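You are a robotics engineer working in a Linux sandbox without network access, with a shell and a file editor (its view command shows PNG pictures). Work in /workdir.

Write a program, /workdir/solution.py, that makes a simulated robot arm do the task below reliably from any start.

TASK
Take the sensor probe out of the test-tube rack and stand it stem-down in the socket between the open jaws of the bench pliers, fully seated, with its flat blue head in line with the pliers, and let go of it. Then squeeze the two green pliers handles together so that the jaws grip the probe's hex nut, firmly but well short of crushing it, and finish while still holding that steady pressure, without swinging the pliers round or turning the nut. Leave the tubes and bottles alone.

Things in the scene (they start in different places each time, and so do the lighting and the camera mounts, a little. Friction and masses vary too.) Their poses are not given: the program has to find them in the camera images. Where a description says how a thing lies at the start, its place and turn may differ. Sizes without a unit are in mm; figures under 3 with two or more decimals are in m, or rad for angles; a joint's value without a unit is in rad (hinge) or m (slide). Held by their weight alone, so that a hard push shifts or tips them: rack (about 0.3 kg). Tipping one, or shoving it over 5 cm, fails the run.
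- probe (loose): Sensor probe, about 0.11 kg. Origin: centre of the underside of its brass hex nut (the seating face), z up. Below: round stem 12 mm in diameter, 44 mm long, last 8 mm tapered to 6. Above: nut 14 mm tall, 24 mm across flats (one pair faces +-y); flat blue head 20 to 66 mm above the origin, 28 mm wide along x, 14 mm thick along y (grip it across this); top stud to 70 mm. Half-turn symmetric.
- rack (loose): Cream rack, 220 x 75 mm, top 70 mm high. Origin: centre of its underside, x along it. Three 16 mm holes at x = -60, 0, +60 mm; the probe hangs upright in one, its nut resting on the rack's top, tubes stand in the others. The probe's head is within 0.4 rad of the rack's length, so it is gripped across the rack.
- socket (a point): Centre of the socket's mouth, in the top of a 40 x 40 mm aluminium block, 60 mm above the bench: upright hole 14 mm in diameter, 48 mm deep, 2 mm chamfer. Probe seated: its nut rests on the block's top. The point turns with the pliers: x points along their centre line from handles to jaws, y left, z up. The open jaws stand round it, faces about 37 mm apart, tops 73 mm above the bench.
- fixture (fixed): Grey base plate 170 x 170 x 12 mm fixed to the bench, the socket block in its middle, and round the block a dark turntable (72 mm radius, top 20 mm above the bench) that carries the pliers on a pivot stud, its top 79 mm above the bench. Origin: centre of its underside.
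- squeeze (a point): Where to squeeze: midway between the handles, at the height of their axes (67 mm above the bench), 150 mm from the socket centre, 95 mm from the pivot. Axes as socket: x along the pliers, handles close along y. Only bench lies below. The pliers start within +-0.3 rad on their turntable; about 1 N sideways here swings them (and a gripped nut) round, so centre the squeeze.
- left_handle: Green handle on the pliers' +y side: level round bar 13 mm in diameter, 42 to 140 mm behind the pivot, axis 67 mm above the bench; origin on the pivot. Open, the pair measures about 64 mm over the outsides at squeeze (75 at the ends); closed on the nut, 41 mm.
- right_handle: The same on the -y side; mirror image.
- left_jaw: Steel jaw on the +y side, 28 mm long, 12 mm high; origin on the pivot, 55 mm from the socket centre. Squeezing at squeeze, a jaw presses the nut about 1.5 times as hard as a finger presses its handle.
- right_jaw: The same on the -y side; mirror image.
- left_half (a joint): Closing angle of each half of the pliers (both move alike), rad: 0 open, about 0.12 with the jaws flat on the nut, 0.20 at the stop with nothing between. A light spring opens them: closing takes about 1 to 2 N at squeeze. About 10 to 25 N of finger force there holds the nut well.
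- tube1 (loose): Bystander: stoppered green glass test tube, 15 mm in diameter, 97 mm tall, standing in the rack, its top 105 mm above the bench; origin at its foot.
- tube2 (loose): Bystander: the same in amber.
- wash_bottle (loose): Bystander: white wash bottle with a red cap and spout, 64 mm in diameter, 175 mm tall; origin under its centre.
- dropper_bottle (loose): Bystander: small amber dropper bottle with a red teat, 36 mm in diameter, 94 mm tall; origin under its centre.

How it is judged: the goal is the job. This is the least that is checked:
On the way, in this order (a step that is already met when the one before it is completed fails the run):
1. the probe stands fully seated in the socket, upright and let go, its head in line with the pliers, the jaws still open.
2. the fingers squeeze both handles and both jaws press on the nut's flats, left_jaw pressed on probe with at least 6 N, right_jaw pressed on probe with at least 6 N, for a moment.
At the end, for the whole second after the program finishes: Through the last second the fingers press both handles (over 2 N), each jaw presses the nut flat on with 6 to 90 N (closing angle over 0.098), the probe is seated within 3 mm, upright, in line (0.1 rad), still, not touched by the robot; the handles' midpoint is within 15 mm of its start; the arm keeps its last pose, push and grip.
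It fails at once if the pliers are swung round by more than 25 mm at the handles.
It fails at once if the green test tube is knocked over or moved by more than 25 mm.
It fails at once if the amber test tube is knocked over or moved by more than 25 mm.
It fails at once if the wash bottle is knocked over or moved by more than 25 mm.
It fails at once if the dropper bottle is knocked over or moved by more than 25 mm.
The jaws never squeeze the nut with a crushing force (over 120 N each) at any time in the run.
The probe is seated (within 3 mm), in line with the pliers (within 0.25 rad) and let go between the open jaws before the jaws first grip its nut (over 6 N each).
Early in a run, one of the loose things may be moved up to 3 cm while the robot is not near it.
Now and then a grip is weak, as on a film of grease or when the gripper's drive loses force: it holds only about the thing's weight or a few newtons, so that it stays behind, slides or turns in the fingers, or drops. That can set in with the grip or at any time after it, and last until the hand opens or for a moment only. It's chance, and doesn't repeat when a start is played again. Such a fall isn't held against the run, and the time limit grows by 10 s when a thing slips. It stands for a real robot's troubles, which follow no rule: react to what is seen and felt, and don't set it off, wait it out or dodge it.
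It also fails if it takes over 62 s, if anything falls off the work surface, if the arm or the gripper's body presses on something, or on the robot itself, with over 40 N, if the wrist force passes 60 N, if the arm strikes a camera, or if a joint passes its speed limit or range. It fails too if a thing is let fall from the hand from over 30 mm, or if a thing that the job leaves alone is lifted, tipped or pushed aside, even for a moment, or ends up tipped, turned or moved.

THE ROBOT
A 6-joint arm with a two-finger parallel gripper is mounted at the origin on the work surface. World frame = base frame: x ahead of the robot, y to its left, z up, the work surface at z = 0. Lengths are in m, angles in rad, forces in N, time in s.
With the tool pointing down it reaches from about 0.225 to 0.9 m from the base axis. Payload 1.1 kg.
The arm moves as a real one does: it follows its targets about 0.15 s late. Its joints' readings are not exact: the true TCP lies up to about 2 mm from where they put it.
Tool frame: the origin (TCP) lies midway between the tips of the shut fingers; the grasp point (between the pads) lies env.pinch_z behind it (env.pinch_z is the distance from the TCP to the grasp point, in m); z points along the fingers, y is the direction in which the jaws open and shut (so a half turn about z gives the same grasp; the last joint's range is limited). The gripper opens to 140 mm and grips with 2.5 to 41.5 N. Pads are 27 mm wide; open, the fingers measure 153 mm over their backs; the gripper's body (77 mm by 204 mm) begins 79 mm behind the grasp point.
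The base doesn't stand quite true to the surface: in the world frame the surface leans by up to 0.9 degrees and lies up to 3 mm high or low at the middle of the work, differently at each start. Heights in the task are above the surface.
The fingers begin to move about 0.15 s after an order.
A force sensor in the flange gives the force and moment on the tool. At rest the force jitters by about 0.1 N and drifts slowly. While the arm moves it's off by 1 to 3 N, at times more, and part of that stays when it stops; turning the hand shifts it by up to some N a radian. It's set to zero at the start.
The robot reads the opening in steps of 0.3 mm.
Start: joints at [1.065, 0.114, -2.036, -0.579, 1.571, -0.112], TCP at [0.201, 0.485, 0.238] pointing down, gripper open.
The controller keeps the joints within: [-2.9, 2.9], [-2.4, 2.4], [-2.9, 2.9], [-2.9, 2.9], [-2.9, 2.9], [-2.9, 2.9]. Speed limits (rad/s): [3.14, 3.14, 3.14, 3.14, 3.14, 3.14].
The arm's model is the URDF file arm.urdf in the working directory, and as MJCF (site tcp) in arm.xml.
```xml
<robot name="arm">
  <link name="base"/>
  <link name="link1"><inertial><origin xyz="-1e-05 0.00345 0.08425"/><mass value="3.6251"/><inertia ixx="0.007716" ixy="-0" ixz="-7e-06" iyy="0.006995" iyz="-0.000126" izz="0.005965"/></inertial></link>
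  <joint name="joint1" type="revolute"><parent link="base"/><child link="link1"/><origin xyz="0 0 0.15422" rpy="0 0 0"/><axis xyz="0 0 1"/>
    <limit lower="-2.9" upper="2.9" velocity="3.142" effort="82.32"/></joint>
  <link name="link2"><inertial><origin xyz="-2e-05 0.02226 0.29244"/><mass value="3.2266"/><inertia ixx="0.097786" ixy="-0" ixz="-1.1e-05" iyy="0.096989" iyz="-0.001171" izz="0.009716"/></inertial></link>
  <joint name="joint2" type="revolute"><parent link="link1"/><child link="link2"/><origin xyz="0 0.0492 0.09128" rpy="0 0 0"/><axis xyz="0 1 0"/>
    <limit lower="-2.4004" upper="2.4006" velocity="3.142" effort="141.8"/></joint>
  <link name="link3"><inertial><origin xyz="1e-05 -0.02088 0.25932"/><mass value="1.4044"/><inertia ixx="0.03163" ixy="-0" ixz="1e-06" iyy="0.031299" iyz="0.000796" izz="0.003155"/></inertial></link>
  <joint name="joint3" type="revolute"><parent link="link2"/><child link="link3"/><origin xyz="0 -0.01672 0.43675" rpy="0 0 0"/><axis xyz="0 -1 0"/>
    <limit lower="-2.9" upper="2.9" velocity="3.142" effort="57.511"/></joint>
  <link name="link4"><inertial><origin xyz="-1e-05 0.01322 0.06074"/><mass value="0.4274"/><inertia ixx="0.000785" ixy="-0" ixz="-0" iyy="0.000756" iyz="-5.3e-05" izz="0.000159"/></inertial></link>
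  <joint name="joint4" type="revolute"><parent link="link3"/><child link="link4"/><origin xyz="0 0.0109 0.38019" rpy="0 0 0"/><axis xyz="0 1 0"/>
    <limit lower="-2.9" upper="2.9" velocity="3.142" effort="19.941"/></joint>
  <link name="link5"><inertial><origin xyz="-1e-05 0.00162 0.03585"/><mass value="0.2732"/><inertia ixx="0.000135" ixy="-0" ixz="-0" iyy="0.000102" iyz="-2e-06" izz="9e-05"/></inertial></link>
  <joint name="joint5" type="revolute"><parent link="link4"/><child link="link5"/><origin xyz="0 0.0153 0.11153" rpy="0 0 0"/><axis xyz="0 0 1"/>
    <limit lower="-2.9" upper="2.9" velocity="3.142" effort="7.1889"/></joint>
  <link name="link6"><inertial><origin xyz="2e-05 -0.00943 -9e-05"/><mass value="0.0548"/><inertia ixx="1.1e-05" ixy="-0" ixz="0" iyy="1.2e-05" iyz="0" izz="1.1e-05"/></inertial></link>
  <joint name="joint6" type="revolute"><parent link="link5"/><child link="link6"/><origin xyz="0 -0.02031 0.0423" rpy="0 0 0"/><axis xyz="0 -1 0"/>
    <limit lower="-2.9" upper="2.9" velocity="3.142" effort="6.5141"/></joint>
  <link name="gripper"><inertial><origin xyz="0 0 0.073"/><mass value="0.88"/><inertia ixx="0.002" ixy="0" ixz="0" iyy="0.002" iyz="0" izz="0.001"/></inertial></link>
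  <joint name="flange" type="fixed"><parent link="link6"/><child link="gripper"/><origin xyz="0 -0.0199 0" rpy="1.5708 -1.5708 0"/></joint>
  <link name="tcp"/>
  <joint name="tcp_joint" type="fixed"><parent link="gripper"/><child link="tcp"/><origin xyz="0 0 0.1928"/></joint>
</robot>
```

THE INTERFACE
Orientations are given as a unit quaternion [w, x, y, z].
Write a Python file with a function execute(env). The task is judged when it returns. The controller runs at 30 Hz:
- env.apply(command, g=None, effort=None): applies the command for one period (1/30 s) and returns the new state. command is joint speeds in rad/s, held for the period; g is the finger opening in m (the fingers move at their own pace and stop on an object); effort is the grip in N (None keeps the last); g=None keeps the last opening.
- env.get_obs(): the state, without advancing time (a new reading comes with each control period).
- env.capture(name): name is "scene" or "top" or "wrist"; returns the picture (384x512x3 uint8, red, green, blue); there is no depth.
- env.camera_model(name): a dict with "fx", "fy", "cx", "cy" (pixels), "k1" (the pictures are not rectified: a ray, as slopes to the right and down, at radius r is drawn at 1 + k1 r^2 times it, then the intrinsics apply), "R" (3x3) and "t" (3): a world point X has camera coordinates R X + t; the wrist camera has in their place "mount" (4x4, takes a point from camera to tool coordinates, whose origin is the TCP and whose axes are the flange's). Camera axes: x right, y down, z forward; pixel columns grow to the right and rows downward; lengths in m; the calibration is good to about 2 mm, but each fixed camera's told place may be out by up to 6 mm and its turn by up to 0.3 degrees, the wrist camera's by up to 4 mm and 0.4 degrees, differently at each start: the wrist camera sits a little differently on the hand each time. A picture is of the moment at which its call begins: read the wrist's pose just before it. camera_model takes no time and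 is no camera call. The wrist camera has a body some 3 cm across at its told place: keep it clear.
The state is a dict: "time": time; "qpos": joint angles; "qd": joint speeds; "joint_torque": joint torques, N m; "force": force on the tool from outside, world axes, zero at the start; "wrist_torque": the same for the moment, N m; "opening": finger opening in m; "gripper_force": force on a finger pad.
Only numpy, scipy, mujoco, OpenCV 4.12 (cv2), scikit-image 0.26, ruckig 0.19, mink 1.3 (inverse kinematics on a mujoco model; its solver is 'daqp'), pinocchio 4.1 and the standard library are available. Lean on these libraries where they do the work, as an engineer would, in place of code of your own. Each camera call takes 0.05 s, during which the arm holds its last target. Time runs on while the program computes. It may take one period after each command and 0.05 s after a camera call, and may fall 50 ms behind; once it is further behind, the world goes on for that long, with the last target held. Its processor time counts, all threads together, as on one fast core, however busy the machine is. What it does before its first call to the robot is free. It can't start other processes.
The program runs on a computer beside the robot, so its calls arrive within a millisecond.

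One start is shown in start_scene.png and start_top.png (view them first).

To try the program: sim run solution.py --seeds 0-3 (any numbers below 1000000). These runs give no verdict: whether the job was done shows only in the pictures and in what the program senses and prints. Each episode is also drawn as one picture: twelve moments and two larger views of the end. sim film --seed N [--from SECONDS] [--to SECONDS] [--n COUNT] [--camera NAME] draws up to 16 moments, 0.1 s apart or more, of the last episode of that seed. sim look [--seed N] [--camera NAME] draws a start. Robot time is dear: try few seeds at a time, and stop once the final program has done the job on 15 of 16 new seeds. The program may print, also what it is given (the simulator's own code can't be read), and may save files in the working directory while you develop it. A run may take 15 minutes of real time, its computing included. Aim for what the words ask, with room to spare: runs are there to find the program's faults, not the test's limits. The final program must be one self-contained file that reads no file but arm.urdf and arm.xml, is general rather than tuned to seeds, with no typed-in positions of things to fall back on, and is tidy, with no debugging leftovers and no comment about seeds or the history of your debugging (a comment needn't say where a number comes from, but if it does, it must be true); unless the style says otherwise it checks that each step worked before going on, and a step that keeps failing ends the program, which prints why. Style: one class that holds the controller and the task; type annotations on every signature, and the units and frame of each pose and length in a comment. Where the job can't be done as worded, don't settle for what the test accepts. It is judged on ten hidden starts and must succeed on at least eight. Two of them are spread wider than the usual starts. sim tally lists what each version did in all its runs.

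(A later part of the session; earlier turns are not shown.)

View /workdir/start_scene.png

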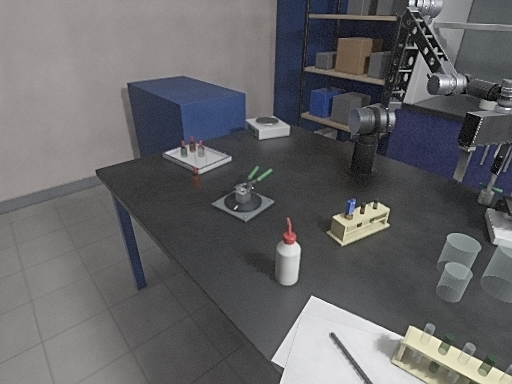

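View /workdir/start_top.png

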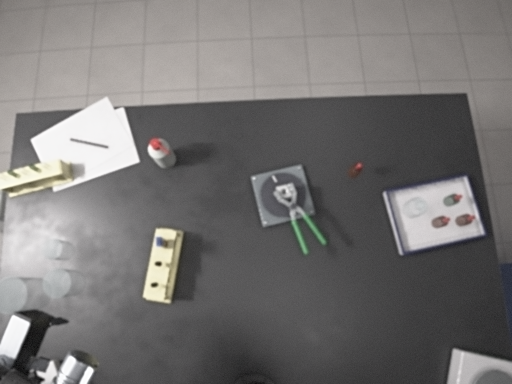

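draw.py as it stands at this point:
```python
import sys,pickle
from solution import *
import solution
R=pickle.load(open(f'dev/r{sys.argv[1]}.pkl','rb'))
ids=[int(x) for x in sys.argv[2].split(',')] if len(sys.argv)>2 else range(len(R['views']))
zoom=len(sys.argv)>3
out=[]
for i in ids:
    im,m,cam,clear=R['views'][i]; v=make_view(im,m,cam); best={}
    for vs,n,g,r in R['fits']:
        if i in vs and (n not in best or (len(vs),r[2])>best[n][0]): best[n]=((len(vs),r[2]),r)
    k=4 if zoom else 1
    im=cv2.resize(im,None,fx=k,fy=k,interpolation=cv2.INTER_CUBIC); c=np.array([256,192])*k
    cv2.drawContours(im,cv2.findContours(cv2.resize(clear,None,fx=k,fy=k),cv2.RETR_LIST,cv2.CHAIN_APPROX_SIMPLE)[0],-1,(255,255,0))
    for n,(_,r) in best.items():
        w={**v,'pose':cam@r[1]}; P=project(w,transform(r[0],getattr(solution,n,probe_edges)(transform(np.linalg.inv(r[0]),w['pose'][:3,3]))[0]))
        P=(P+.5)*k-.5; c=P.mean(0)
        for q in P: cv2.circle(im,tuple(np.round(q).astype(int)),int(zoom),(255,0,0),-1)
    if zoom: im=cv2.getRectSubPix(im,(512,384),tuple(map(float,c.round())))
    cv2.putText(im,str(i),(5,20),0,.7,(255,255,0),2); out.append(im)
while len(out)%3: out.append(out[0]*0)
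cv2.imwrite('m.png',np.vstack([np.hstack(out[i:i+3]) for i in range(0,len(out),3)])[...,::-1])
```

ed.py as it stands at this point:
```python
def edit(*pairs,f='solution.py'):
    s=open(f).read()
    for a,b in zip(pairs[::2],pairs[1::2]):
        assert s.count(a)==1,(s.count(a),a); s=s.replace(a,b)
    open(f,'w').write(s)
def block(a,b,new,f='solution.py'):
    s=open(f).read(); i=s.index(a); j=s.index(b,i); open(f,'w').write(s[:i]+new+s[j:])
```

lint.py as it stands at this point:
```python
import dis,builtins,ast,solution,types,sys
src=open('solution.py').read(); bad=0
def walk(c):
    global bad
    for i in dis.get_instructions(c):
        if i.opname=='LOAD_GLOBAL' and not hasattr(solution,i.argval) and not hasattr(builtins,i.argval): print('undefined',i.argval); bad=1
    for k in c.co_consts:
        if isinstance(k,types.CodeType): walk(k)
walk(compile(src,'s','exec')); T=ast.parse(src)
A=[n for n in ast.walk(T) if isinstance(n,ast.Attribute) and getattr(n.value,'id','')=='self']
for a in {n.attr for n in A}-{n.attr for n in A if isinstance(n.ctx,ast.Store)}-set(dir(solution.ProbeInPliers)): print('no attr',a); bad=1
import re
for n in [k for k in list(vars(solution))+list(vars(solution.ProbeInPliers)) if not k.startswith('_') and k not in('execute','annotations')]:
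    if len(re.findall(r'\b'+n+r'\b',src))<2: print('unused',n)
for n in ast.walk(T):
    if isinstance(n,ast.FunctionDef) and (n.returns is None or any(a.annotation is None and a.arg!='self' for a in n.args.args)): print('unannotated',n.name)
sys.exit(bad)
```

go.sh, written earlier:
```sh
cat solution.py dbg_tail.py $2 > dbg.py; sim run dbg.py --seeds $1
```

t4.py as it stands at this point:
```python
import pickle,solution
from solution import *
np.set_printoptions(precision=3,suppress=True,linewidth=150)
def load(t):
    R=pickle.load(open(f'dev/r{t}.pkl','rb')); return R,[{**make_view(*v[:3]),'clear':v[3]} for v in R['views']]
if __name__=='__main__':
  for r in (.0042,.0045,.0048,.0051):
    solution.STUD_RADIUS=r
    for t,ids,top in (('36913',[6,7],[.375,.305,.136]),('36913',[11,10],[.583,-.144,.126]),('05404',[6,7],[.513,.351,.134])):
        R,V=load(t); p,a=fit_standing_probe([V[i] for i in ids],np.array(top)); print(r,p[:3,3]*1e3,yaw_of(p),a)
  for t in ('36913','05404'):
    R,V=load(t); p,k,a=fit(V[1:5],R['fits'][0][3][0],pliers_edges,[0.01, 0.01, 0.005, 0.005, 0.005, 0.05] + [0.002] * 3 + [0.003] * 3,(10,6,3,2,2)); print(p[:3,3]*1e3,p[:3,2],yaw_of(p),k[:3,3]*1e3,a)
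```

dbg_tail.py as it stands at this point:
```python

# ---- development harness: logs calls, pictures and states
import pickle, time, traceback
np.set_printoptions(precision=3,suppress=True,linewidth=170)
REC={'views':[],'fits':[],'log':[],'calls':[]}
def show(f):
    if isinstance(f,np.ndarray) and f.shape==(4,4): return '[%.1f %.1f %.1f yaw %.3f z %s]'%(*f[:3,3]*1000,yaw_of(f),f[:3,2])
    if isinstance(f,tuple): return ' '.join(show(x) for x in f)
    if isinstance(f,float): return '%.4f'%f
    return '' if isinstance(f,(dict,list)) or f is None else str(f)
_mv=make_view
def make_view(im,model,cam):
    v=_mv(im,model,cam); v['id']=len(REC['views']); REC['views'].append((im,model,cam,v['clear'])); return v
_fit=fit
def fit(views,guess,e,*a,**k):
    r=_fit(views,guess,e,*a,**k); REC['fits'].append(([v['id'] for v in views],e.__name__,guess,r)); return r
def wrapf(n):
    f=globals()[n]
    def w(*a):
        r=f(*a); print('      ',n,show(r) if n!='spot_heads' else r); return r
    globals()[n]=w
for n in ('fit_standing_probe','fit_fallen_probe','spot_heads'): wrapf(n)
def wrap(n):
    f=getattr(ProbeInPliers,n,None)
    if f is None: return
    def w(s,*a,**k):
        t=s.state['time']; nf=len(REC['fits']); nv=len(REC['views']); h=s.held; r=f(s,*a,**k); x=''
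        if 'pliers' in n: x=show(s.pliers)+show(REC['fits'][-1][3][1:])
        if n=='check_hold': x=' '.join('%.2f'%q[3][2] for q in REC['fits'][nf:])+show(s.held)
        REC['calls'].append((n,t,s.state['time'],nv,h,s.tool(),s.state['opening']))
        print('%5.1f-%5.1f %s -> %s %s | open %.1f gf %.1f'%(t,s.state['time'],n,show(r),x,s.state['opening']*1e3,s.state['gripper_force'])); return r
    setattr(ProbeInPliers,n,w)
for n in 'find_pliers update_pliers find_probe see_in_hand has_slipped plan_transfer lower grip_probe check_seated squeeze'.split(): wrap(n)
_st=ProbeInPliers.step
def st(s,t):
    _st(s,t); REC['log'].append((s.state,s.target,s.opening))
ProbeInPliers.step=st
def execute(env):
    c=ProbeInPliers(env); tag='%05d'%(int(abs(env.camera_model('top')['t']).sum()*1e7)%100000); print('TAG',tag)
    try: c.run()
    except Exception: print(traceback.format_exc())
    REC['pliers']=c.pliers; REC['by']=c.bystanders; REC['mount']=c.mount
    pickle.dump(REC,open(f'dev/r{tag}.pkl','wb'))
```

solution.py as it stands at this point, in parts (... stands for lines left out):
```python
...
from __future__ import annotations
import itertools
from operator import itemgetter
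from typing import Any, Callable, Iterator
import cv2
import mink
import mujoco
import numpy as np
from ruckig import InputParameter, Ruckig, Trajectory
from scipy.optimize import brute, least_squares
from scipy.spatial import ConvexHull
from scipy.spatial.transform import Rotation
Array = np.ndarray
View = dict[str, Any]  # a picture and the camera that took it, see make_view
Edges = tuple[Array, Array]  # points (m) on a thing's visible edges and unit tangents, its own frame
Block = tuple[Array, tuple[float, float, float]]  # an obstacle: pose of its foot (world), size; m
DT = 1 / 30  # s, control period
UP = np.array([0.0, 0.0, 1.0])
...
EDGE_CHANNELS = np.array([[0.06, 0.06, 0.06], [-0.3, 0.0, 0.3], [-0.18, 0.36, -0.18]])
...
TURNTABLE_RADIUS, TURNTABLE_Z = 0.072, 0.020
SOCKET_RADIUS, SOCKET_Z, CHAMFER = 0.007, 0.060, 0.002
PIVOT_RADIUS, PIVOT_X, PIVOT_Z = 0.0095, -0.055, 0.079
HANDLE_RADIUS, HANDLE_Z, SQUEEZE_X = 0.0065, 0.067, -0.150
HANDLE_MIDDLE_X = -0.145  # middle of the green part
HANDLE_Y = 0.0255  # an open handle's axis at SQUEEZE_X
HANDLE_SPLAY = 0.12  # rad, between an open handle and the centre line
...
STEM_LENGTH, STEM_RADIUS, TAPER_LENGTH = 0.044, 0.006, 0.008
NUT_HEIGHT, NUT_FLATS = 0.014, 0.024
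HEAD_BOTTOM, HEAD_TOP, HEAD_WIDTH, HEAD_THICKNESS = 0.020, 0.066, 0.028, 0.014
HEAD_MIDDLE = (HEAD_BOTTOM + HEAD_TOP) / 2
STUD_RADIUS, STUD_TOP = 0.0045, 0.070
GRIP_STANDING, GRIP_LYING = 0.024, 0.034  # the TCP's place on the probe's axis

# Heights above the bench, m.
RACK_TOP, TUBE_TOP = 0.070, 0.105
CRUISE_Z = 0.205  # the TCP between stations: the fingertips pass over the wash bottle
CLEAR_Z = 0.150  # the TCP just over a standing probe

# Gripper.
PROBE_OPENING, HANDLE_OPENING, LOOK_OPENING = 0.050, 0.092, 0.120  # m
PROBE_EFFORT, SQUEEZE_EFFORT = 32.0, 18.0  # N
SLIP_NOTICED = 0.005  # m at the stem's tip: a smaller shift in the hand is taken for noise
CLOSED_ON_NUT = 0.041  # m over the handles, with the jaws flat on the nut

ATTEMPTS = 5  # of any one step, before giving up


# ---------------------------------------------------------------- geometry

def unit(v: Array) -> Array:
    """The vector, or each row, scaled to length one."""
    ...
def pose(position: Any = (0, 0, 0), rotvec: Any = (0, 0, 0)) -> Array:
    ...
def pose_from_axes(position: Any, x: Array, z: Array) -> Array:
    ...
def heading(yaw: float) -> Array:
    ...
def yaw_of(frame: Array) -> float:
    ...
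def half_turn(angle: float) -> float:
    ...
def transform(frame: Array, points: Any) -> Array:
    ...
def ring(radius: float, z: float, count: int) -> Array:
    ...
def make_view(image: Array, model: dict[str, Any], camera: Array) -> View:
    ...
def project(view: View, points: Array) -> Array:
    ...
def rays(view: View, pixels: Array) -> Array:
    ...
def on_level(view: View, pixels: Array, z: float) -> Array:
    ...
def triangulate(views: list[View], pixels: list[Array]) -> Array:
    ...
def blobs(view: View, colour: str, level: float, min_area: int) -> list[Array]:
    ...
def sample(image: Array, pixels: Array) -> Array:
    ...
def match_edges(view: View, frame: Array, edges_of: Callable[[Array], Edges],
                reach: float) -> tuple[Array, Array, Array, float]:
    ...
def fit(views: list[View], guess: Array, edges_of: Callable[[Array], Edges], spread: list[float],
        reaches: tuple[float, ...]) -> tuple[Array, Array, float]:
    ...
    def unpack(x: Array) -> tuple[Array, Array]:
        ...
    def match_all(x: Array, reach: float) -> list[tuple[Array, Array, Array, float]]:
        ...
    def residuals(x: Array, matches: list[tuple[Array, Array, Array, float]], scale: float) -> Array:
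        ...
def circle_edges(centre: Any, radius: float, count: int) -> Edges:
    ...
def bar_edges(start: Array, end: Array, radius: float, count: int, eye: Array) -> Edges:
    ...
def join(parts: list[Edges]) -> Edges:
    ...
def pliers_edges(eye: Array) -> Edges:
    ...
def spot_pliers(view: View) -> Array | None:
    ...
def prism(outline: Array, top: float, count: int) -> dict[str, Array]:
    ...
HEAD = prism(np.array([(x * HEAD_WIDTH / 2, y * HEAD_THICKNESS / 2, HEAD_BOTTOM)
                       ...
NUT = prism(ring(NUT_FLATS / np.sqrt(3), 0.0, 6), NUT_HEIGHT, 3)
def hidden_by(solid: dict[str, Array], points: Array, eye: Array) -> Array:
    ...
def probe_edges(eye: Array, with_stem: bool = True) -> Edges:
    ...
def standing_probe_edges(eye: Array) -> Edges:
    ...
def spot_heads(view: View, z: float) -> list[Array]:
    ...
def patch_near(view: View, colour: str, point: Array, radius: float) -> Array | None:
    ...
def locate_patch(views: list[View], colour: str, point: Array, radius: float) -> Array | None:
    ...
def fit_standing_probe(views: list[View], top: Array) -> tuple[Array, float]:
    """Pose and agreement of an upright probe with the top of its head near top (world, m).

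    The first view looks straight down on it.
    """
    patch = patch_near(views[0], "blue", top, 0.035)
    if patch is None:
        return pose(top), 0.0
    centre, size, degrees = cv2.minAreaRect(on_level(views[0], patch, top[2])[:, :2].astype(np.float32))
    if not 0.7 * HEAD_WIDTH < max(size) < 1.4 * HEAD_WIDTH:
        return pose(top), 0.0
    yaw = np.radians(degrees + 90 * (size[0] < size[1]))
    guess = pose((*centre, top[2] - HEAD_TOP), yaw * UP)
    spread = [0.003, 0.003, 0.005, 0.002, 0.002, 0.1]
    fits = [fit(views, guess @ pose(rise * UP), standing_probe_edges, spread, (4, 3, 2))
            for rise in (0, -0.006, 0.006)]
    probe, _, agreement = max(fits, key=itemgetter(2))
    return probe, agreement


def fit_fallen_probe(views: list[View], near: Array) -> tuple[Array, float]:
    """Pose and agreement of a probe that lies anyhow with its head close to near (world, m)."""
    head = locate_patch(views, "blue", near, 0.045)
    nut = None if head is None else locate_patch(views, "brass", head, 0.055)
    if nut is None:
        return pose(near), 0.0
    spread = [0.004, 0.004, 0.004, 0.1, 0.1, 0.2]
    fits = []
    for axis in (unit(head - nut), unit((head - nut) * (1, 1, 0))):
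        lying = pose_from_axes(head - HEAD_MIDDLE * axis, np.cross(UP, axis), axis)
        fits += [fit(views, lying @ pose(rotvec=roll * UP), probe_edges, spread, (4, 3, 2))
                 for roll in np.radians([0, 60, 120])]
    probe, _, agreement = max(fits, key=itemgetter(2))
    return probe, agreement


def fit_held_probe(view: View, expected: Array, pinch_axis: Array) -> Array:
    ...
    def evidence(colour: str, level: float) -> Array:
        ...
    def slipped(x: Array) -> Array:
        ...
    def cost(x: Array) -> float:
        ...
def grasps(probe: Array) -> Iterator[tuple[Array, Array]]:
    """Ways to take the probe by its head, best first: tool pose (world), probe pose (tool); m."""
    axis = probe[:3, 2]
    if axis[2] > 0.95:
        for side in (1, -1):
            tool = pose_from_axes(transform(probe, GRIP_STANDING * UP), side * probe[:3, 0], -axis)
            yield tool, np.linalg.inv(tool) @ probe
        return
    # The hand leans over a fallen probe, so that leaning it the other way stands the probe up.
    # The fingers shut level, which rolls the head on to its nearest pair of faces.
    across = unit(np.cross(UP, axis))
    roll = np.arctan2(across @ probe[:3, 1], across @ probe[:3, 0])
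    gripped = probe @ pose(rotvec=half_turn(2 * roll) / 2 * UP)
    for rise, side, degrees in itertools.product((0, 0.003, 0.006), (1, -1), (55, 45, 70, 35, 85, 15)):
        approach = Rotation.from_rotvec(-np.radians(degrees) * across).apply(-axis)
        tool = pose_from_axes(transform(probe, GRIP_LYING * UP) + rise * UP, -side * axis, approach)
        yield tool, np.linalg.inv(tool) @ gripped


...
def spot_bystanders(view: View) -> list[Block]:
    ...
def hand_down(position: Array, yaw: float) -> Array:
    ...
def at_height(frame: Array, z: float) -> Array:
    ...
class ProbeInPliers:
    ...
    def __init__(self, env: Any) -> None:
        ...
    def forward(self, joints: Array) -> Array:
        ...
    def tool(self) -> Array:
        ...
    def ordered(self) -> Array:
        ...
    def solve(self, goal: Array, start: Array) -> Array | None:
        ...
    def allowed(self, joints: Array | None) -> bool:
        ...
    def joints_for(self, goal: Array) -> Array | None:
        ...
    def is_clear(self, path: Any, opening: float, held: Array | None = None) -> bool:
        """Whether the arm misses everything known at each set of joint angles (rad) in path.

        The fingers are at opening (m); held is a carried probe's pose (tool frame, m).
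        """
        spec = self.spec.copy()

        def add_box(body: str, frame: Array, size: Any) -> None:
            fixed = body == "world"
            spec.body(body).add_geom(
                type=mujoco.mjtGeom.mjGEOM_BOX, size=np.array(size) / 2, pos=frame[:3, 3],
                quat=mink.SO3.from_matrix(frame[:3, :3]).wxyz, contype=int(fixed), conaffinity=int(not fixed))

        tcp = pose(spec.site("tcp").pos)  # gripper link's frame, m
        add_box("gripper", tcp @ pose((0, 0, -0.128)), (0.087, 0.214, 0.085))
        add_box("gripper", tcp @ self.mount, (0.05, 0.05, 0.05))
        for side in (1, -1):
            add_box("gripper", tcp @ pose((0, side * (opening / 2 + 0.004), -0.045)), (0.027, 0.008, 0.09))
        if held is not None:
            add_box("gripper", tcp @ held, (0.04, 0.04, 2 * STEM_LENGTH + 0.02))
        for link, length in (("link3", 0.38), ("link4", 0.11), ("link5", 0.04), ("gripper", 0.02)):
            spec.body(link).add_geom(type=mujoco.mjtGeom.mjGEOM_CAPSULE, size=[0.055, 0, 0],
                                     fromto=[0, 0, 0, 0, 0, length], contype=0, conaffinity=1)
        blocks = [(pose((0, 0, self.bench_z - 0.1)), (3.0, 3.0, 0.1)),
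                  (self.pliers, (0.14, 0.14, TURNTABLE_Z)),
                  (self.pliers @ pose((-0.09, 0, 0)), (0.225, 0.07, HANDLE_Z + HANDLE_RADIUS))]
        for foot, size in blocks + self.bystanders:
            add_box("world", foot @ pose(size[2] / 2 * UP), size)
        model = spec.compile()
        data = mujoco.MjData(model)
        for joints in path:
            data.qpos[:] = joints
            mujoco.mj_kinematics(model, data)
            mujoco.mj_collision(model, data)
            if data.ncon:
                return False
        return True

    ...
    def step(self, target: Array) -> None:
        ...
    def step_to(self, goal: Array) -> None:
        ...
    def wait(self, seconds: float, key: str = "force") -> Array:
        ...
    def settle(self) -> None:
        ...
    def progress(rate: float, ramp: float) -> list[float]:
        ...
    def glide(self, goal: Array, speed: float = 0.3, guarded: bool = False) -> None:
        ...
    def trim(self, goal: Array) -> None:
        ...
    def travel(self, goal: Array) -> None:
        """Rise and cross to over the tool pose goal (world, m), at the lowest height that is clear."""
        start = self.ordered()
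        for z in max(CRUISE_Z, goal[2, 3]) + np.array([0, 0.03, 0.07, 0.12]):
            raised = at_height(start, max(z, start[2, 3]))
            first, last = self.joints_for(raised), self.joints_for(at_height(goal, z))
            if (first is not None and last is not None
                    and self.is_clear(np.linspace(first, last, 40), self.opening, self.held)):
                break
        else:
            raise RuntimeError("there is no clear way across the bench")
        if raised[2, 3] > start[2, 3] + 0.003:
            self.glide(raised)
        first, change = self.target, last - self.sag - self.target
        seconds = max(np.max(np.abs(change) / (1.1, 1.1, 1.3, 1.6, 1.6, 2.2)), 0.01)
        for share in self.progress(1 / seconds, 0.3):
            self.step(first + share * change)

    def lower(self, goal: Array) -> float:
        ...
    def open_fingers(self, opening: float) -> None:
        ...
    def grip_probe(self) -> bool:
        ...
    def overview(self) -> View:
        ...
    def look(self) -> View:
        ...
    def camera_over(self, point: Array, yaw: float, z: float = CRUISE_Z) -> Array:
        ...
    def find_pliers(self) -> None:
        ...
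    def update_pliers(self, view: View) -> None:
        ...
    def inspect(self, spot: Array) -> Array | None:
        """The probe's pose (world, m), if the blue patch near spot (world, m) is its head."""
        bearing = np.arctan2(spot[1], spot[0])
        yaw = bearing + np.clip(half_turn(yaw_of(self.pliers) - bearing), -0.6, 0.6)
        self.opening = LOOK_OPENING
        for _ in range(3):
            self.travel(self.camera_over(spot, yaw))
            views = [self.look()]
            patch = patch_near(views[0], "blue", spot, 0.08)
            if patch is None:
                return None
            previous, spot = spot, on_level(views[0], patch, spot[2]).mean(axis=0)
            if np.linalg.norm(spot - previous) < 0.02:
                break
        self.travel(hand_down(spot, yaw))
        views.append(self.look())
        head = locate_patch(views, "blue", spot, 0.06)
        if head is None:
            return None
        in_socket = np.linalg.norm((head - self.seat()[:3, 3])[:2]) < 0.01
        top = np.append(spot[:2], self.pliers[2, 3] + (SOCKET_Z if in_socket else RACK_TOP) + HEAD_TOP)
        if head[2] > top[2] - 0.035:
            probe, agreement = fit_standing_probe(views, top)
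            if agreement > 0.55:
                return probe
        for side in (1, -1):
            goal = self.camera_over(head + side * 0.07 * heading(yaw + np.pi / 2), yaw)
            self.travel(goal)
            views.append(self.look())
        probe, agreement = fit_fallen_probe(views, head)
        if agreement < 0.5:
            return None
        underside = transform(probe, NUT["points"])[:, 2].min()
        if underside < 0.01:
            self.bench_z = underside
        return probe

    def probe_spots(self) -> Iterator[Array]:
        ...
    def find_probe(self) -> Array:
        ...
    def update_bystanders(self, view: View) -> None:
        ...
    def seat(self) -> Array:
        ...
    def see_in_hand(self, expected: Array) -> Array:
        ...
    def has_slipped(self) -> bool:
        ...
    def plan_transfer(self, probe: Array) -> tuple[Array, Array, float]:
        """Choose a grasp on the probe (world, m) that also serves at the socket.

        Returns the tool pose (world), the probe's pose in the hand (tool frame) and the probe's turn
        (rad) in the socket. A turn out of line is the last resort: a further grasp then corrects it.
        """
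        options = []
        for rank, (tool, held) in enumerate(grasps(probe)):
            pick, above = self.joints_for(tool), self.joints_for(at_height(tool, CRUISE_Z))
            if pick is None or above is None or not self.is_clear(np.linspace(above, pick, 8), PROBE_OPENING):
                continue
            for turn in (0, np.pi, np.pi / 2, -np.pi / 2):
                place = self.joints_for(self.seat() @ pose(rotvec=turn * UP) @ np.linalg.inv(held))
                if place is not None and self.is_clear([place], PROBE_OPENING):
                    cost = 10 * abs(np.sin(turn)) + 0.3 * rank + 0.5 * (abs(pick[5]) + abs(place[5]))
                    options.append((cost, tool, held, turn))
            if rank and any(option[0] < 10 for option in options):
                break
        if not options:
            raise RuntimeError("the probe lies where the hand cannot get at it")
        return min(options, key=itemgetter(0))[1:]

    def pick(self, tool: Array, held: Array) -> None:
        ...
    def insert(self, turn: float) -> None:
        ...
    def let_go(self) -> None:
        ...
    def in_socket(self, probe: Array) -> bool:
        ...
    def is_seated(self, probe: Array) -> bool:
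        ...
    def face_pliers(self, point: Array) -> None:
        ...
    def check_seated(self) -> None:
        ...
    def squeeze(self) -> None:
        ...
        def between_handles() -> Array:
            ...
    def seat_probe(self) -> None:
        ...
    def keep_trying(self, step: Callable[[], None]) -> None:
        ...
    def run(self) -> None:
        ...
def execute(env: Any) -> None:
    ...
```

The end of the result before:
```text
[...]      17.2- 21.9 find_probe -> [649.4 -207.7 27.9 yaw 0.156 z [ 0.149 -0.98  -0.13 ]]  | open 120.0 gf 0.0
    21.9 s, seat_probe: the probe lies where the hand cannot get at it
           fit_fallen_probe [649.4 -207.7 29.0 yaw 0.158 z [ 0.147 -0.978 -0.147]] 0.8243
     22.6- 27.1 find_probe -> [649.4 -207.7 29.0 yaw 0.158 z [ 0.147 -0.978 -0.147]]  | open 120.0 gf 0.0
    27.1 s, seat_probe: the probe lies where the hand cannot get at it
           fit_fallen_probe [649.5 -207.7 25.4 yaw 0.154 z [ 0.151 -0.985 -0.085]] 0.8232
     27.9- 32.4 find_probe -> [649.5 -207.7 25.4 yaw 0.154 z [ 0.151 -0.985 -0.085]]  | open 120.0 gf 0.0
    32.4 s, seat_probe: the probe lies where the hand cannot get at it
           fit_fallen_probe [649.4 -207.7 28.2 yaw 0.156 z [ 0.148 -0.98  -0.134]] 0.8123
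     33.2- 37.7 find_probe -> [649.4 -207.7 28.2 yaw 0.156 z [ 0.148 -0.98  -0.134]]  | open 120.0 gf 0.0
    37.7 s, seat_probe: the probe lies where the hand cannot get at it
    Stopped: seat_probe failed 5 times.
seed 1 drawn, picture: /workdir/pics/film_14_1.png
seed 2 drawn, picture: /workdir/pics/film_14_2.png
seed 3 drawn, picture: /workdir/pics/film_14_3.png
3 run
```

```bash
cd /workdir; for t in 05404 22987 66485; do python draw.py $t 15,16,17; cp m.png a$t.png;  python draw.py $t 15,16,17 z; cp m.png b$t.png; done; python -c "
import cv2,numpy as np
cv2.imwrite('m.png',np.vstack([np.hstack([cv2.imread(f'a{t}.png')[:,:512],cv2.imread(f'b{t}.png')[:,512:]]) for t in '05404 22987 66485'.split()]))"
```

View /workdir/m.png

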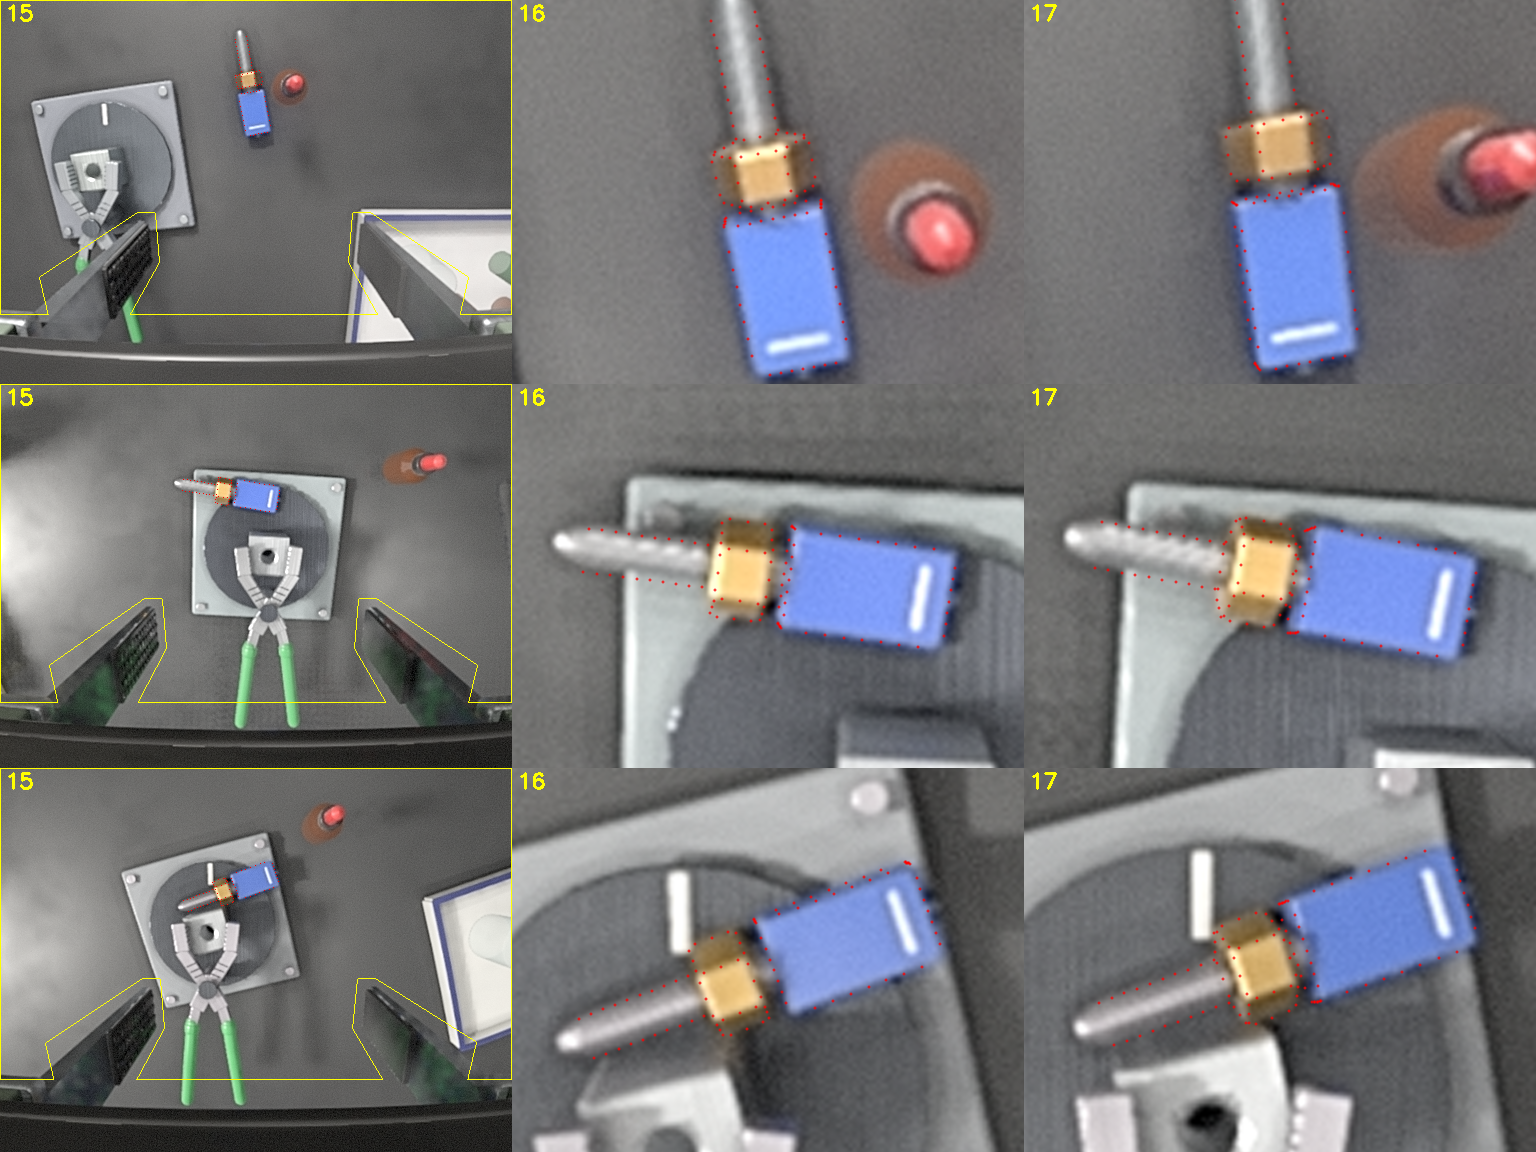

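```bash
cd /workdir; python - <<'E'
from ed import *
edit('''                  (self.pliers, (0.14, 0.14, TURNTABLE_Z)),
                  (self.pliers @ pose((-0.09, 0, 0)), (0.225, 0.07, HANDLE_Z + HANDLE_RADIUS))]
''','''                  (self.pliers @ pose((-0.09, 0, 0)), (0.225, 0.066, HANDLE_Z + HANDLE_RADIUS))]
        spec.worldbody.add_geom(type=mujoco.mjtGeom.mjGEOM_CYLINDER, pos=self.pliers[:3, 3],
                                size=[TURNTABLE_RADIUS, TURNTABLE_Z - 0.002, 0], conaffinity=0)
''','''        for share in self.progress(1 / seconds, 0.3):
''','''        if self.held is not None:  # gently, so that a probe that slips is not thrown
            seconds = max(seconds, np.linalg.norm((goal - start)[:2, 3]) / CARRY_SPEED)
        for share in self.progress(1 / seconds, 0.3):
''','ATTEMPTS = 5','CARRY_SPEED = 0.28  # m/s\nATTEMPTS = 5',
'LOOK_OPENING = 0.050','LOOK_OPENING = 0.042',
'''    probe, _, agreement = max(fits, key=itemgetter(2))
    return probe, agreement


def fit_held''','''    probe, _, agreement = fit(views, max(fits, key=itemgetter(2))[0], probe_edges, spread, (2, 2))
    return probe, agreement


def fit_held''',
'''            goal = self.camera_over(head + side * 0.07 * heading(yaw + np.pi / 2), yaw)
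            self.travel(goal)
''','''            self.travel(self.camera_over(head + 0.11 * heading(yaw + side * 1.8), yaw))
''',
'itertools.product((0, 0.003, 0.006), (1, -1), (55, 45, 70, 35, 85, 15))','itertools.product((0.001, 0.004, 0.007), (1, -1), (55, 45, 70, 85, 35, 15))')
block('        options = []\n','        if not options','''        def descent(tool: Array) -> Array | None:
            low, high = self.joints_for(tool), self.joints_for(at_height(tool, CRUISE_Z))
            usable = (low is not None and high is not None and np.abs(low - high).max() < 1.5
                      and self.is_clear(np.linspace(low, high, 12), PROBE_OPENING))
            return low if usable else None

        options = []
        for rank, (tool, held) in enumerate(grasps(probe)):
            pick = descent(tool)
            if pick is None:
                continue
            for turn in (0, np.pi, np.pi / 2, -np.pi / 2):
                place = descent(self.seat() @ pose(rotvec=turn * UP) @ np.linalg.inv(held))
                if place is not None:
                    cost = 20 * abs(np.sin(turn)) + 0.3 * rank + 0.5 * (abs(pick[5]) + abs(place[5]))
                    options.append((cost, tool, held, turn))
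            if rank and any(option[0] < 20 for option in options):
                break
''')
E
cat > t8.py <<'E'
exec(open('t2.py').read().split('for i in')[0])
import collections
rng=np.random.default_rng(0); cnt=collections.Counter(); tm=[]
for t in '05404 22987 66485 56409'.split():
    R=pickle.load(open(f'dev/r{t}.pkl','rb')); C.pliers=R['pliers']; C.bystanders=R['by']; C.bench_z=C.pliers[2,3]
    rack=min(R['by'],key=lambda b:np.hypot(*b[0][:2,3])+9*(b[1][0]<.2))[0][:3,3]
    for k in range(40):
        f=rng.uniform(.2,.65); p=rack*(1-f)+C.pliers[:3,3]*f+rng.normal(0,.04,3); p[2]=C.bench_z+.0133
        ax=unit(heading(rng.uniform(0,6.3))-.096*UP); P=pose_from_axes(p,np.cross(UP,ax),ax)
        C.held=None; C.opening=.042; e.q=C.target=C.joints_for(hand_down([*p[:2],.21],0)); C.state=e.get_obs()
        try:
            t0=time.time(); T,h,turn=C.plan_transfer(P); tm.append(time.time()-t0); C.travel(T); C.glide(T); C.held=h; C.opening=0
            G=C.seat()@pose(rotvec=turn*UP)@np.linalg.inv(h); C.travel(G); C.glide(G); C.let_go(); C.face_pliers(C.seat()[:3,3])
            cnt[(round(np.degrees(np.arccos(-h[2,2]))),round(abs(np.sin(turn))),'front' if h[0,3]>0 else 'back')]+=1
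        except RuntimeError as x: cnt[t+str(x)]+=1
for k in cnt.items(): print(k)
print(max(tm))
E
python lint.py; python t8.py
```

```text
((55, 0, 'front'), 58)
('05404the probe lies where the hand cannot get at it', 12)
((70, 0, 'front'), 24)
((55, 0, 'back'), 3)
('22987the probe lies where the hand cannot get at it', 12)
('66485the probe lies where the hand cannot get at it', 13)
('56409the probe lies where the hand cannot get at it', 38)
0.13753557205200195
```

```bash
cd /workdir; cat > t9.py <<'E'
exec(open('t2.py').read().split('for i in')[0])
R=pickle.load(open(f'dev/r22987.pkl','rb')); C.pliers=R['pliers']; C.bystanders=R['by']; C.bench_z=C.pliers[2,3]
print([(b[0][:2,3],b[1]) for b in R['by']])
oc=mujoco.mj_collision; last=[None]
def mc(m,d):
    oc(m,d)
    if d.ncon: last[0]=tuple(int(g) for g in d.contact[0].geom)
mujoco.mj_collision=mc
for y in (.04,.1,.16):
  for a in np.arange(0,6.28,.785):
    ax=unit(heading(a)-.096*UP); P=pose_from_axes([.55,y,C.bench_z+.0133],np.cross(UP,ax),ax); o=[]
    for T,h in list(grasps(P))[:6]:
        j=C.joints_for(T); k=C.joints_for(at_height(T,.205))
        o.append('ik' if j is None or k is None else 'ok' if C.is_clear(np.linspace(j,k,12),.042) else last[0])
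    print(y,round(a,1),o)
for T,h in list(grasps(P))[:12]:
    o=[]
    for turn in (0,np.pi,1.57,-1.57):
        T=C.seat()@pose(rotvec=turn*UP)@np.linalg.inv(h); j=C.joints_for(T); k=C.joints_for(at_height(T,.205))
        o.append('ik' if j is None or k is None else 'ok' if C.is_clear(np.linspace(j,k,12),.042) else last[0])
    print(round(np.degrees(np.arccos(-h[2,2]))),o)
E
python t9.py
```

```text
[(array([0.555, 0.317]), (0.23, 0.085, 0.065)), (array([0.555, 0.317]), (0.15, 0.02, 0.11)), (array([0.704, 0.669]), (0.23, 0.085, 0.065)), (array([0.704, 0.669]), (0.15, 0.02, 0.11)), (array([0.775, 0.209]), (0.11, 0.11, 0.19)), (array([ 0.643, -0.295]), (0.06, 0.06, 0.105)), (array([ 0.493, -0.593]), (0.06, 0.06, 0.105)), (array([ 0.494, -0.673]), (0.06, 0.06, 0.105))]
0.04 0.0 ['ik', 'ik', 'ik', 'ik', 'ik', 'ik']
0.04 0.8 [(13, 7), (12, 7), 'ok', 'ok', 'ik', 'ik']
0.04 1.6 ['ok', 'ok', 'ok', 'ok', (13, 4), (12, 3)]
0.04 2.4 ['ok', 'ok', 'ok', 'ok', (11, 1), 'ik']
0.04 3.1 [(2, 14), 'ik', 'ok', 'ok', 'ik', 'ik']
0.04 3.9 [(2, 14), (2, 14), (2, 14), 'ok', (11, 1), 'ik']
0.04 4.7 [(2, 14), (2, 14), 'ok', 'ok', (0, 14), 'ik']
0.04 5.5 [(2, 14), (2, 14), (2, 14), 'ok', 'ik', 'ik']
0.1 0.0 ['ik', 'ik', 'ik', 'ik', 'ik', 'ik']
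0.1 0.8 [(13, 7), (12, 7), 'ok', 'ok', 'ik', 'ik']
0.1 1.6 ['ok', (13, 4), 'ok', 'ok', (12, 4), 'ik']
0.1 2.4 [(3, 14), (3, 14), 'ok', 'ok', (11, 1), 'ik']
0.1 3.1 ['ok', 'ik', 'ok', 'ok', 'ik', 'ik']
0.1 3.9 ['ok', (2, 14), 'ok', 'ok', (11, 1), 'ik']
0.1 4.7 ['ok', (2, 14), 'ok', 'ok', (13, 2), (12, 2)]
0.1 5.5 ['ok', 'ok', 'ok', 'ok', (0, 14), 'ik']
0.16 0.0 ['ik', 'ik', 'ik', 'ik', 'ik', 'ik']
0.16 0.8 [(13, 7), 'ik', (3, 14), 'ok', 'ik', 'ik']
0.16 1.6 [(3, 14), (3, 14), (3, 14), 'ok', (1, 16), 'ik']
0.16 2.4 [(3, 14), (3, 14), (3, 14), 'ok', (1, 16), 'ik']
0.16 3.1 ['ok', 'ik', 'ok', 'ok', 'ik', 'ik']
0.16 3.9 ['ok', 'ok', 'ok', 'ok', (11, 1), 'ik']
0.16 4.7 ['ok', 'ok', 'ok', 'ok', (1, 16), (12, 2)]
0.16 5.5 ['ok', 'ok', 'ok', 'ok', (1, 16), 'ik']
55 ['ok', 'ok', 'ik', 'ok']
45 ['ok', 'ok', 'ik', 'ok']
70 ['ok', (8, 14), 'ik', 'ok']
85 ['ik', (8, 14), 'ik', 'ik']
35 ['ok', 'ok', 'ik', 'ok']
15 ['ok', 'ok', 'ik', 'ok']
55 ['ok', 'ok', 'ok', 'ik']
45 ['ok', 'ok', 'ok', 'ik']
70 ['ok', (8, 14), 'ik', 'ik']
85 ['ik', 'ik', 'ik', 'ik']
35 ['ok', 'ok', 'ok', 'ik']
15 ['ok', 'ok', 'ok', 'ik']
```

```bash
cd /workdir; sed -i 's/find_probe see_in_hand has_slipped/see_in_hand has_slipped/' dbg_tail.py; bash go.sh 1-3 drop.py | cut -c1-190
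```

```text
seed 1: ran (45.48 s, 0.22 s of it while the program computed)
  peaks (forces smoothed over 0.04 s; joint_speed as a share of its limit): {'wrist_N': 15.08, 'joint_speed': 0.7}
  printed:
    TAG 05404
      0.0-  6.7 find_pliers ->  [609.0 -142.7 -1.4 yaw 0.161 z [0.015 0.    1.   ]][2.6 0.7 -0.2 yaw 0.001 z [ 0.004 -0.004  1.   ]] 0.8081 | open 120.0 gf 0.0
           spot_heads [array([0.508, 0.358, 0.136]), array([0.276, 0.714, 0.136])]
           fit_standing_probe [513.8 350.8 69.3 yaw 0.055 z [0.001 0.    1.   ]] 0.8680
     10.1- 10.1 plan_transfer -> [513.8 350.8 93.3 yaw 0.055 z [-0.001 -0.    -1.   ]] [0.0 0.0 24.0 yaw -0.000 z [ 0. -0. -1.]] 0  | open 120.0 gf 0.0
     12.1- 13.0 grip_probe -> True  | open 13.8 gf 32.0
     13.0- 13.2 see_in_hand -> [-0.9 -0.0 24.0 yaw -0.000 z [ 0.02 -0.   -1.  ]]  | open 13.8 gf 32.0
     13.8- 14.0 see_in_hand -> [-0.9 -0.0 24.0 yaw -0.000 z [ 0.02  0.   -1.  ]]  | open 13.8 gf 32.0
     13.8- 14.0 has_slipped -> False  | open 13.8 gf 32.0
    DROPPED 15.6583 0.16982135833050796
     17.0- 17.3 see_in_hand -> [-5.1 -0.0 23.7 yaw -0.000 z [ 0.12  -0.    -0.993]]  | open 0.6 gf 0.0
    17.3 s, seat_probe: the probe slipped out of the fingers
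           spot_heads [array([0.607, 0.092, 0.03 ]), array([0.27 , 0.788, 0.03 ])]
           fit_fallen_probe [609.2 128.3 14.3 yaw 0.124 z [ 0.121 -0.989 -0.082]] 0.7659
     22.4- 22.4 plan_transfer -> [613.3 94.6 12.6 yaw 1.693 z [-0.078  0.634 -0.769]] [27.2 0.0 20.3 yaw 1.571 z [-0.819 -0.    -0.574]] 3.1416  | open 120.0 gf 0.0
     25.7- 26.5 grip_probe -> True  | open 27.6 gf 31.9
     26.5- 26.8 see_in_hand -> [31.7 -0.0 11.2 yaw 1.571 z [-0.939 -0.    -0.344]]  | open 27.6 gf 31.9
     27.3- 27.6 see_in_hand -> [31.7 -0.0 11.2 yaw 1.571 z [-0.939 -0.    -0.344]]  | open 27.6 gf 31.9
     27.3- 27.6 has_slipped -> False  | open 27.6 gf 31.9
     30.2- 30.6 see_in_hand -> [30.0 0.0 13.0 yaw 1.571 z [-0.917 -0.    -0.399]]  | open 27.6 gf 31.9
     30.2- 30.6 has_slipped -> True  | open 27.6 gf 31.9
     31.7- 34.8 lower -> 0.0046  | open 27.6 gf 32.0
     38.9- 38.9 update_pliers ->  [609.0 -142.7 -1.4 yaw 0.161 z [0.015 0.    1.   ]][0.0 0.0 0.0 yaw 0.000 z [0. 0. 1.]] 0.7665 | open 92.1 gf 0.0
           fit_standing_probe [610.6 -144.2 60.1 yaw 0.121 z [0. 0. 1.]] 0.8277
     35.6- 38.9 check_seated ->   | open 92.1 gf 0.0
     40.4- 40.4 update_pliers ->  [609.1 -142.7 -1.4 yaw 0.158 z [0.015 0.    1.   ]][0.0 0.0 0.0 yaw 0.000 z [0. 0. 1.]] 0.8583 | open 92.1 gf 0.0
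     38.9- 44.2 squeeze ->   | open 39.6 gf 18.0
    Done: holding the handles 39.6 mm across with 18.0 N.
seed 2: ran (45.23 s, 0.23 s of it while the program computed)
  peaks (forces smoothed over 0.04 s; joint_speed as a share of its limit): {'wrist_N': 17.27, 'joint_speed': 0.7}
  printed:
    TAG 22987
      0.0-  6.7 find_pliers ->  [576.1 -132.1 -5.6 yaw -0.190 z [ 0.001 -0.009  1.   ]][-0.2 -0.8 -0.3 yaw -0.000 z [-0.001 -0.002  1.   ]] 0.9320 | open 120.0 gf 0.0
           spot_heads [array([0.616, 0.32 , 0.136])]
           fit_standing_probe [609.2 318.8 68.8 yaw 3.131 z [ 0. -0.  1.]] 0.8291
      9.9-  9.9 plan_transfer -> [609.2 318.8 92.8 yaw -0.011 z [-0.  0. -1.]] [0.0 0.0 24.0 yaw -3.142 z [ 0.  0. -1.]] 3.1416  | open 120.0 gf 0.0
     11.9- 12.8 grip_probe -> True  | open 13.8 gf 31.9
     12.8- 13.0 see_in_hand -> [-1.7 -0.0 23.0 yaw 3.142 z [ 0.04   0.    -0.999]]  | open 13.8 gf 31.9
     13.6- 13.9 see_in_hand -> [-1.7 -0.0 23.0 yaw -3.142 z [ 0.04   0.    -0.999]]  | open 13.8 gf 31.9
     13.6- 13.9 has_slipped -> False  | open 13.8 gf 31.9
    DROPPED 15.4417 0.18599538192918452
     16.6- 16.9 see_in_hand -> [-5.1 -0.0 22.7 yaw -3.142 z [ 0.12  -0.    -0.993]]  | open 0.6 gf 0.0
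    16.9 s, seat_probe: the probe slipped out of the fingers
           spot_heads [array([0.62 , 0.058, 0.03 ])]
           fit_fallen_probe [648.7 85.1 16.3 yaw -1.698 z [-0.787 -0.616 -0.014]] 0.7743
     22.0- 22.0 plan_transfer -> [621.9 64.1 16.8 yaw 0.664 z [ 0.461  0.361 -0.811]] [27.3 0.0 20.3 yaw 0.000 z [-0.819 -0.    -0.574]] 0  | open 120.0 gf 0.0
     25.0- 25.9 grip_probe -> True  | open 13.8 gf 32.0
     25.9- 26.1 see_in_hand -> [33.2 0.0 8.0 yaw -0.000 z [-0.958 -0.    -0.287]]  | open 13.8 gf 32.0
     26.7- 26.9 see_in_hand -> [33.2 0.0 8.0 yaw -0.000 z [-0.958 -0.    -0.287]]  | open 13.8 gf 32.0
     26.7- 26.9 has_slipped -> False  | open 13.8 gf 32.0
     29.7- 30.1 see_in_hand -> [31.9 -0.0 9.0 yaw -0.000 z [-0.946 -0.    -0.325]]  | open 13.8 gf 32.0
     29.7- 30.1 has_slipped -> False  | open 13.8 gf 32.0
     31.1- 34.1 lower -> 0.0065  | open 13.8 gf 32.0
     38.6- 38.6 update_pliers ->  [576.1 -132.1 -5.6 yaw -0.191 z [ 0.001 -0.009  1.   ]][0.0 0.0 0.0 yaw 0.000 z [0. 0. 1.]] 0.9143 | open 92.1 gf 0.0
           fit_standing_probe [576.0 -132.4 56.8 yaw 2.970 z [ 0. -0.  1.]] 0.8707
     34.9- 38.6 check_seated ->   | open 92.1 gf 0.0
     40.1- 40.1 update_pliers ->  [576.1 -132.1 -5.6 yaw -0.191 z [ 0.001 -0.009  1.   ]][0.0 0.0 0.0 yaw 0.000 z [0. 0. 1.]] 0.8917 | open 92.1 gf 0.0
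     38.6- 43.9 squeeze ->   | open 39.6 gf 18.0
    Done: holding the handles 39.6 mm across with 18.0 N.
seed 3: ran (54.96 s, 0.19 s of it while the program computed)
  peaks (forces smoothed over 0.04 s; joint_speed as a share of its limit): {'wrist_N': 16.31, 'joint_speed': 0.7}
  printed:
    TAG 66485
      0.0-  6.7 find_pliers ->  [615.5 -193.6 -2.9 yaw -0.196 z [-0.001 -0.001  1.   ]][0.1 1.5 0.2 yaw 0.001 z [ 0.003 -0.001  1.   ]] 0.8969 | open 120.0 gf 0.0
           spot_heads [array([0.461, 0.353, 0.136])]
           fit_standing_probe [460.0 356.7 66.7 yaw 0.021 z [-0. -0.  1.]] 0.9045
     10.2- 10.2 plan_transfer -> [460.0 356.7 90.7 yaw 0.021 z [ 0.  0. -1.]] [0.0 0.0 24.0 yaw -0.000 z [ 0.  0. -1.]] 0  | open 120.0 gf 0.0
     12.3- 13.1 grip_probe -> True  | open 13.8 gf 32.0
     13.1- 13.4 see_in_hand -> [-0.0 0.0 24.0 yaw -0.000 z [-0. -0. -1.]]  | open 13.8 gf 32.0
     13.9- 14.2 see_in_hand -> [-0.0 -0.0 24.0 yaw -0.000 z [-0.  0. -1.]]  | open 13.8 gf 32.0
     13.9- 14.2 has_slipped -> False  | open 13.8 gf 32.0
    DROPPED 16.0333 0.2645074392666439
     17.4- 17.6 see_in_hand -> [-5.1 -0.0 23.7 yaw -0.000 z [ 0.12   0.    -0.993]]  | open 0.6 gf 0.0
    17.6 s, seat_probe: the probe slipped out of the fingers
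           spot_heads [array([0.63 , 0.046, 0.03 ])]
           fit_fallen_probe [616.1 91.5 12.4 yaw 0.374 z [ 0.366 -0.93  -0.032]] 0.7338
     22.7- 22.7 plan_transfer -> [628.5 59.9 12.3 yaw 1.945 z [-0.219  0.558 -0.8  ]] [27.3 -0.0 20.3 yaw 1.571 z [-0.819  0.    -0.574]] 0  | open 120.0 gf 0.0
     26.3- 27.2 grip_probe -> True  | open 27.6 gf 31.8
     27.2- 27.4 see_in_hand -> [33.2 0.0 8.0 yaw 1.571 z [-0.958  0.    -0.287]]  | open 27.6 gf 31.8
     28.0- 28.2 see_in_hand -> [33.2 0.0 8.0 yaw 1.571 z [-0.958  0.    -0.287]]  | open 27.6 gf 31.8
     28.0- 28.2 has_slipped -> False  | open 27.6 gf 31.8
     30.6- 31.0 see_in_hand -> [31.6 -0.0 6.8 yaw 1.571 z [-0.958  0.    -0.287]]  | open 27.6 gf 31.8
     30.6- 31.0 has_slipped -> False  | open 27.6 gf 31.8
     32.0- 32.8 lower -> 0.0439  | open 27.6 gf 31.7
     33.1- 33.4 see_in_hand -> [32.1 -0.0 8.2 yaw 1.571 z [-0.952  0.    -0.306]]  | open 27.6 gf 31.8
     33.1- 33.4 has_slipped -> False  | open 27.6 gf 31.8
     34.1- 34.8 lower -> 0.0450  | open 27.6 gf 31.9
     35.2- 35.4 see_in_hand -> [32.1 -0.0 8.2 yaw 1.571 z [-0.952  0.    -0.306]]  | open 27.6 gf 31.8
     35.2- 35.4 has_slipped -> False  | open 27.6 gf 31.8
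     36.1- 36.8 lower -> 0.0420  | open 27.6 gf 31.9
     37.2- 37.5 see_in_hand -> [32.1 -0.0 8.2 yaw 1.571 z [-0.952  0.    -0.306]]  | open 27.6 gf 31.8
     37.2- 37.5 has_slipped -> False  | open 27.6 gf 31.8
     38.2- 38.9 lower -> 0.0449  | open 27.6 gf 31.9
     39.3- 39.5 see_in_hand -> [32.1 -0.0 8.2 yaw 1.571 z [-0.952  0.    -0.306]]  | open 27.6 gf 31.8
     39.3- 39.5 has_slipped -> False  | open 27.6 gf 31.8
     40.3- 44.2 lower -> 0.0017  | open 27.6 gf 31.8
     48.3- 48.3 update_pliers ->  [615.5 -193.6 -2.9 yaw -0.195 z [-0.001 -0.001  1.   ]][0.0 0.0 0.0 yaw 0.000 z [0. 0. 1.]] 0.8623 | open 92.1 gf 0.0
           fit_standing_probe [614.6 -193.0 58.4 yaw 2.977 z [-0. -0.  1.]] 0.8464
     45.0- 48.3 check_seated ->   | open 92.1 gf 0.0
     49.8- 49.8 update_pliers ->  [615.5 -193.6 -2.9 yaw -0.197 z [-0.001 -0.001  1.   ]][0.0 0.0 0.0 yaw 0.000 z [0. 0. 1.]] 0.8917 | open 92.1 gf 0.0
     48.3- 53.7 squeeze ->   | open 39.6 gf 18.0
    Done: holding the handles 39.6 mm across with 18.0 N.
seed 1 drawn, picture: /workdir/pics/film_17_1.png
seed 2 drawn, picture: /workdir/pics/film_17_2.png
seed 3 drawn, picture: /workdir/pics/film_17_3.png
3 run
```

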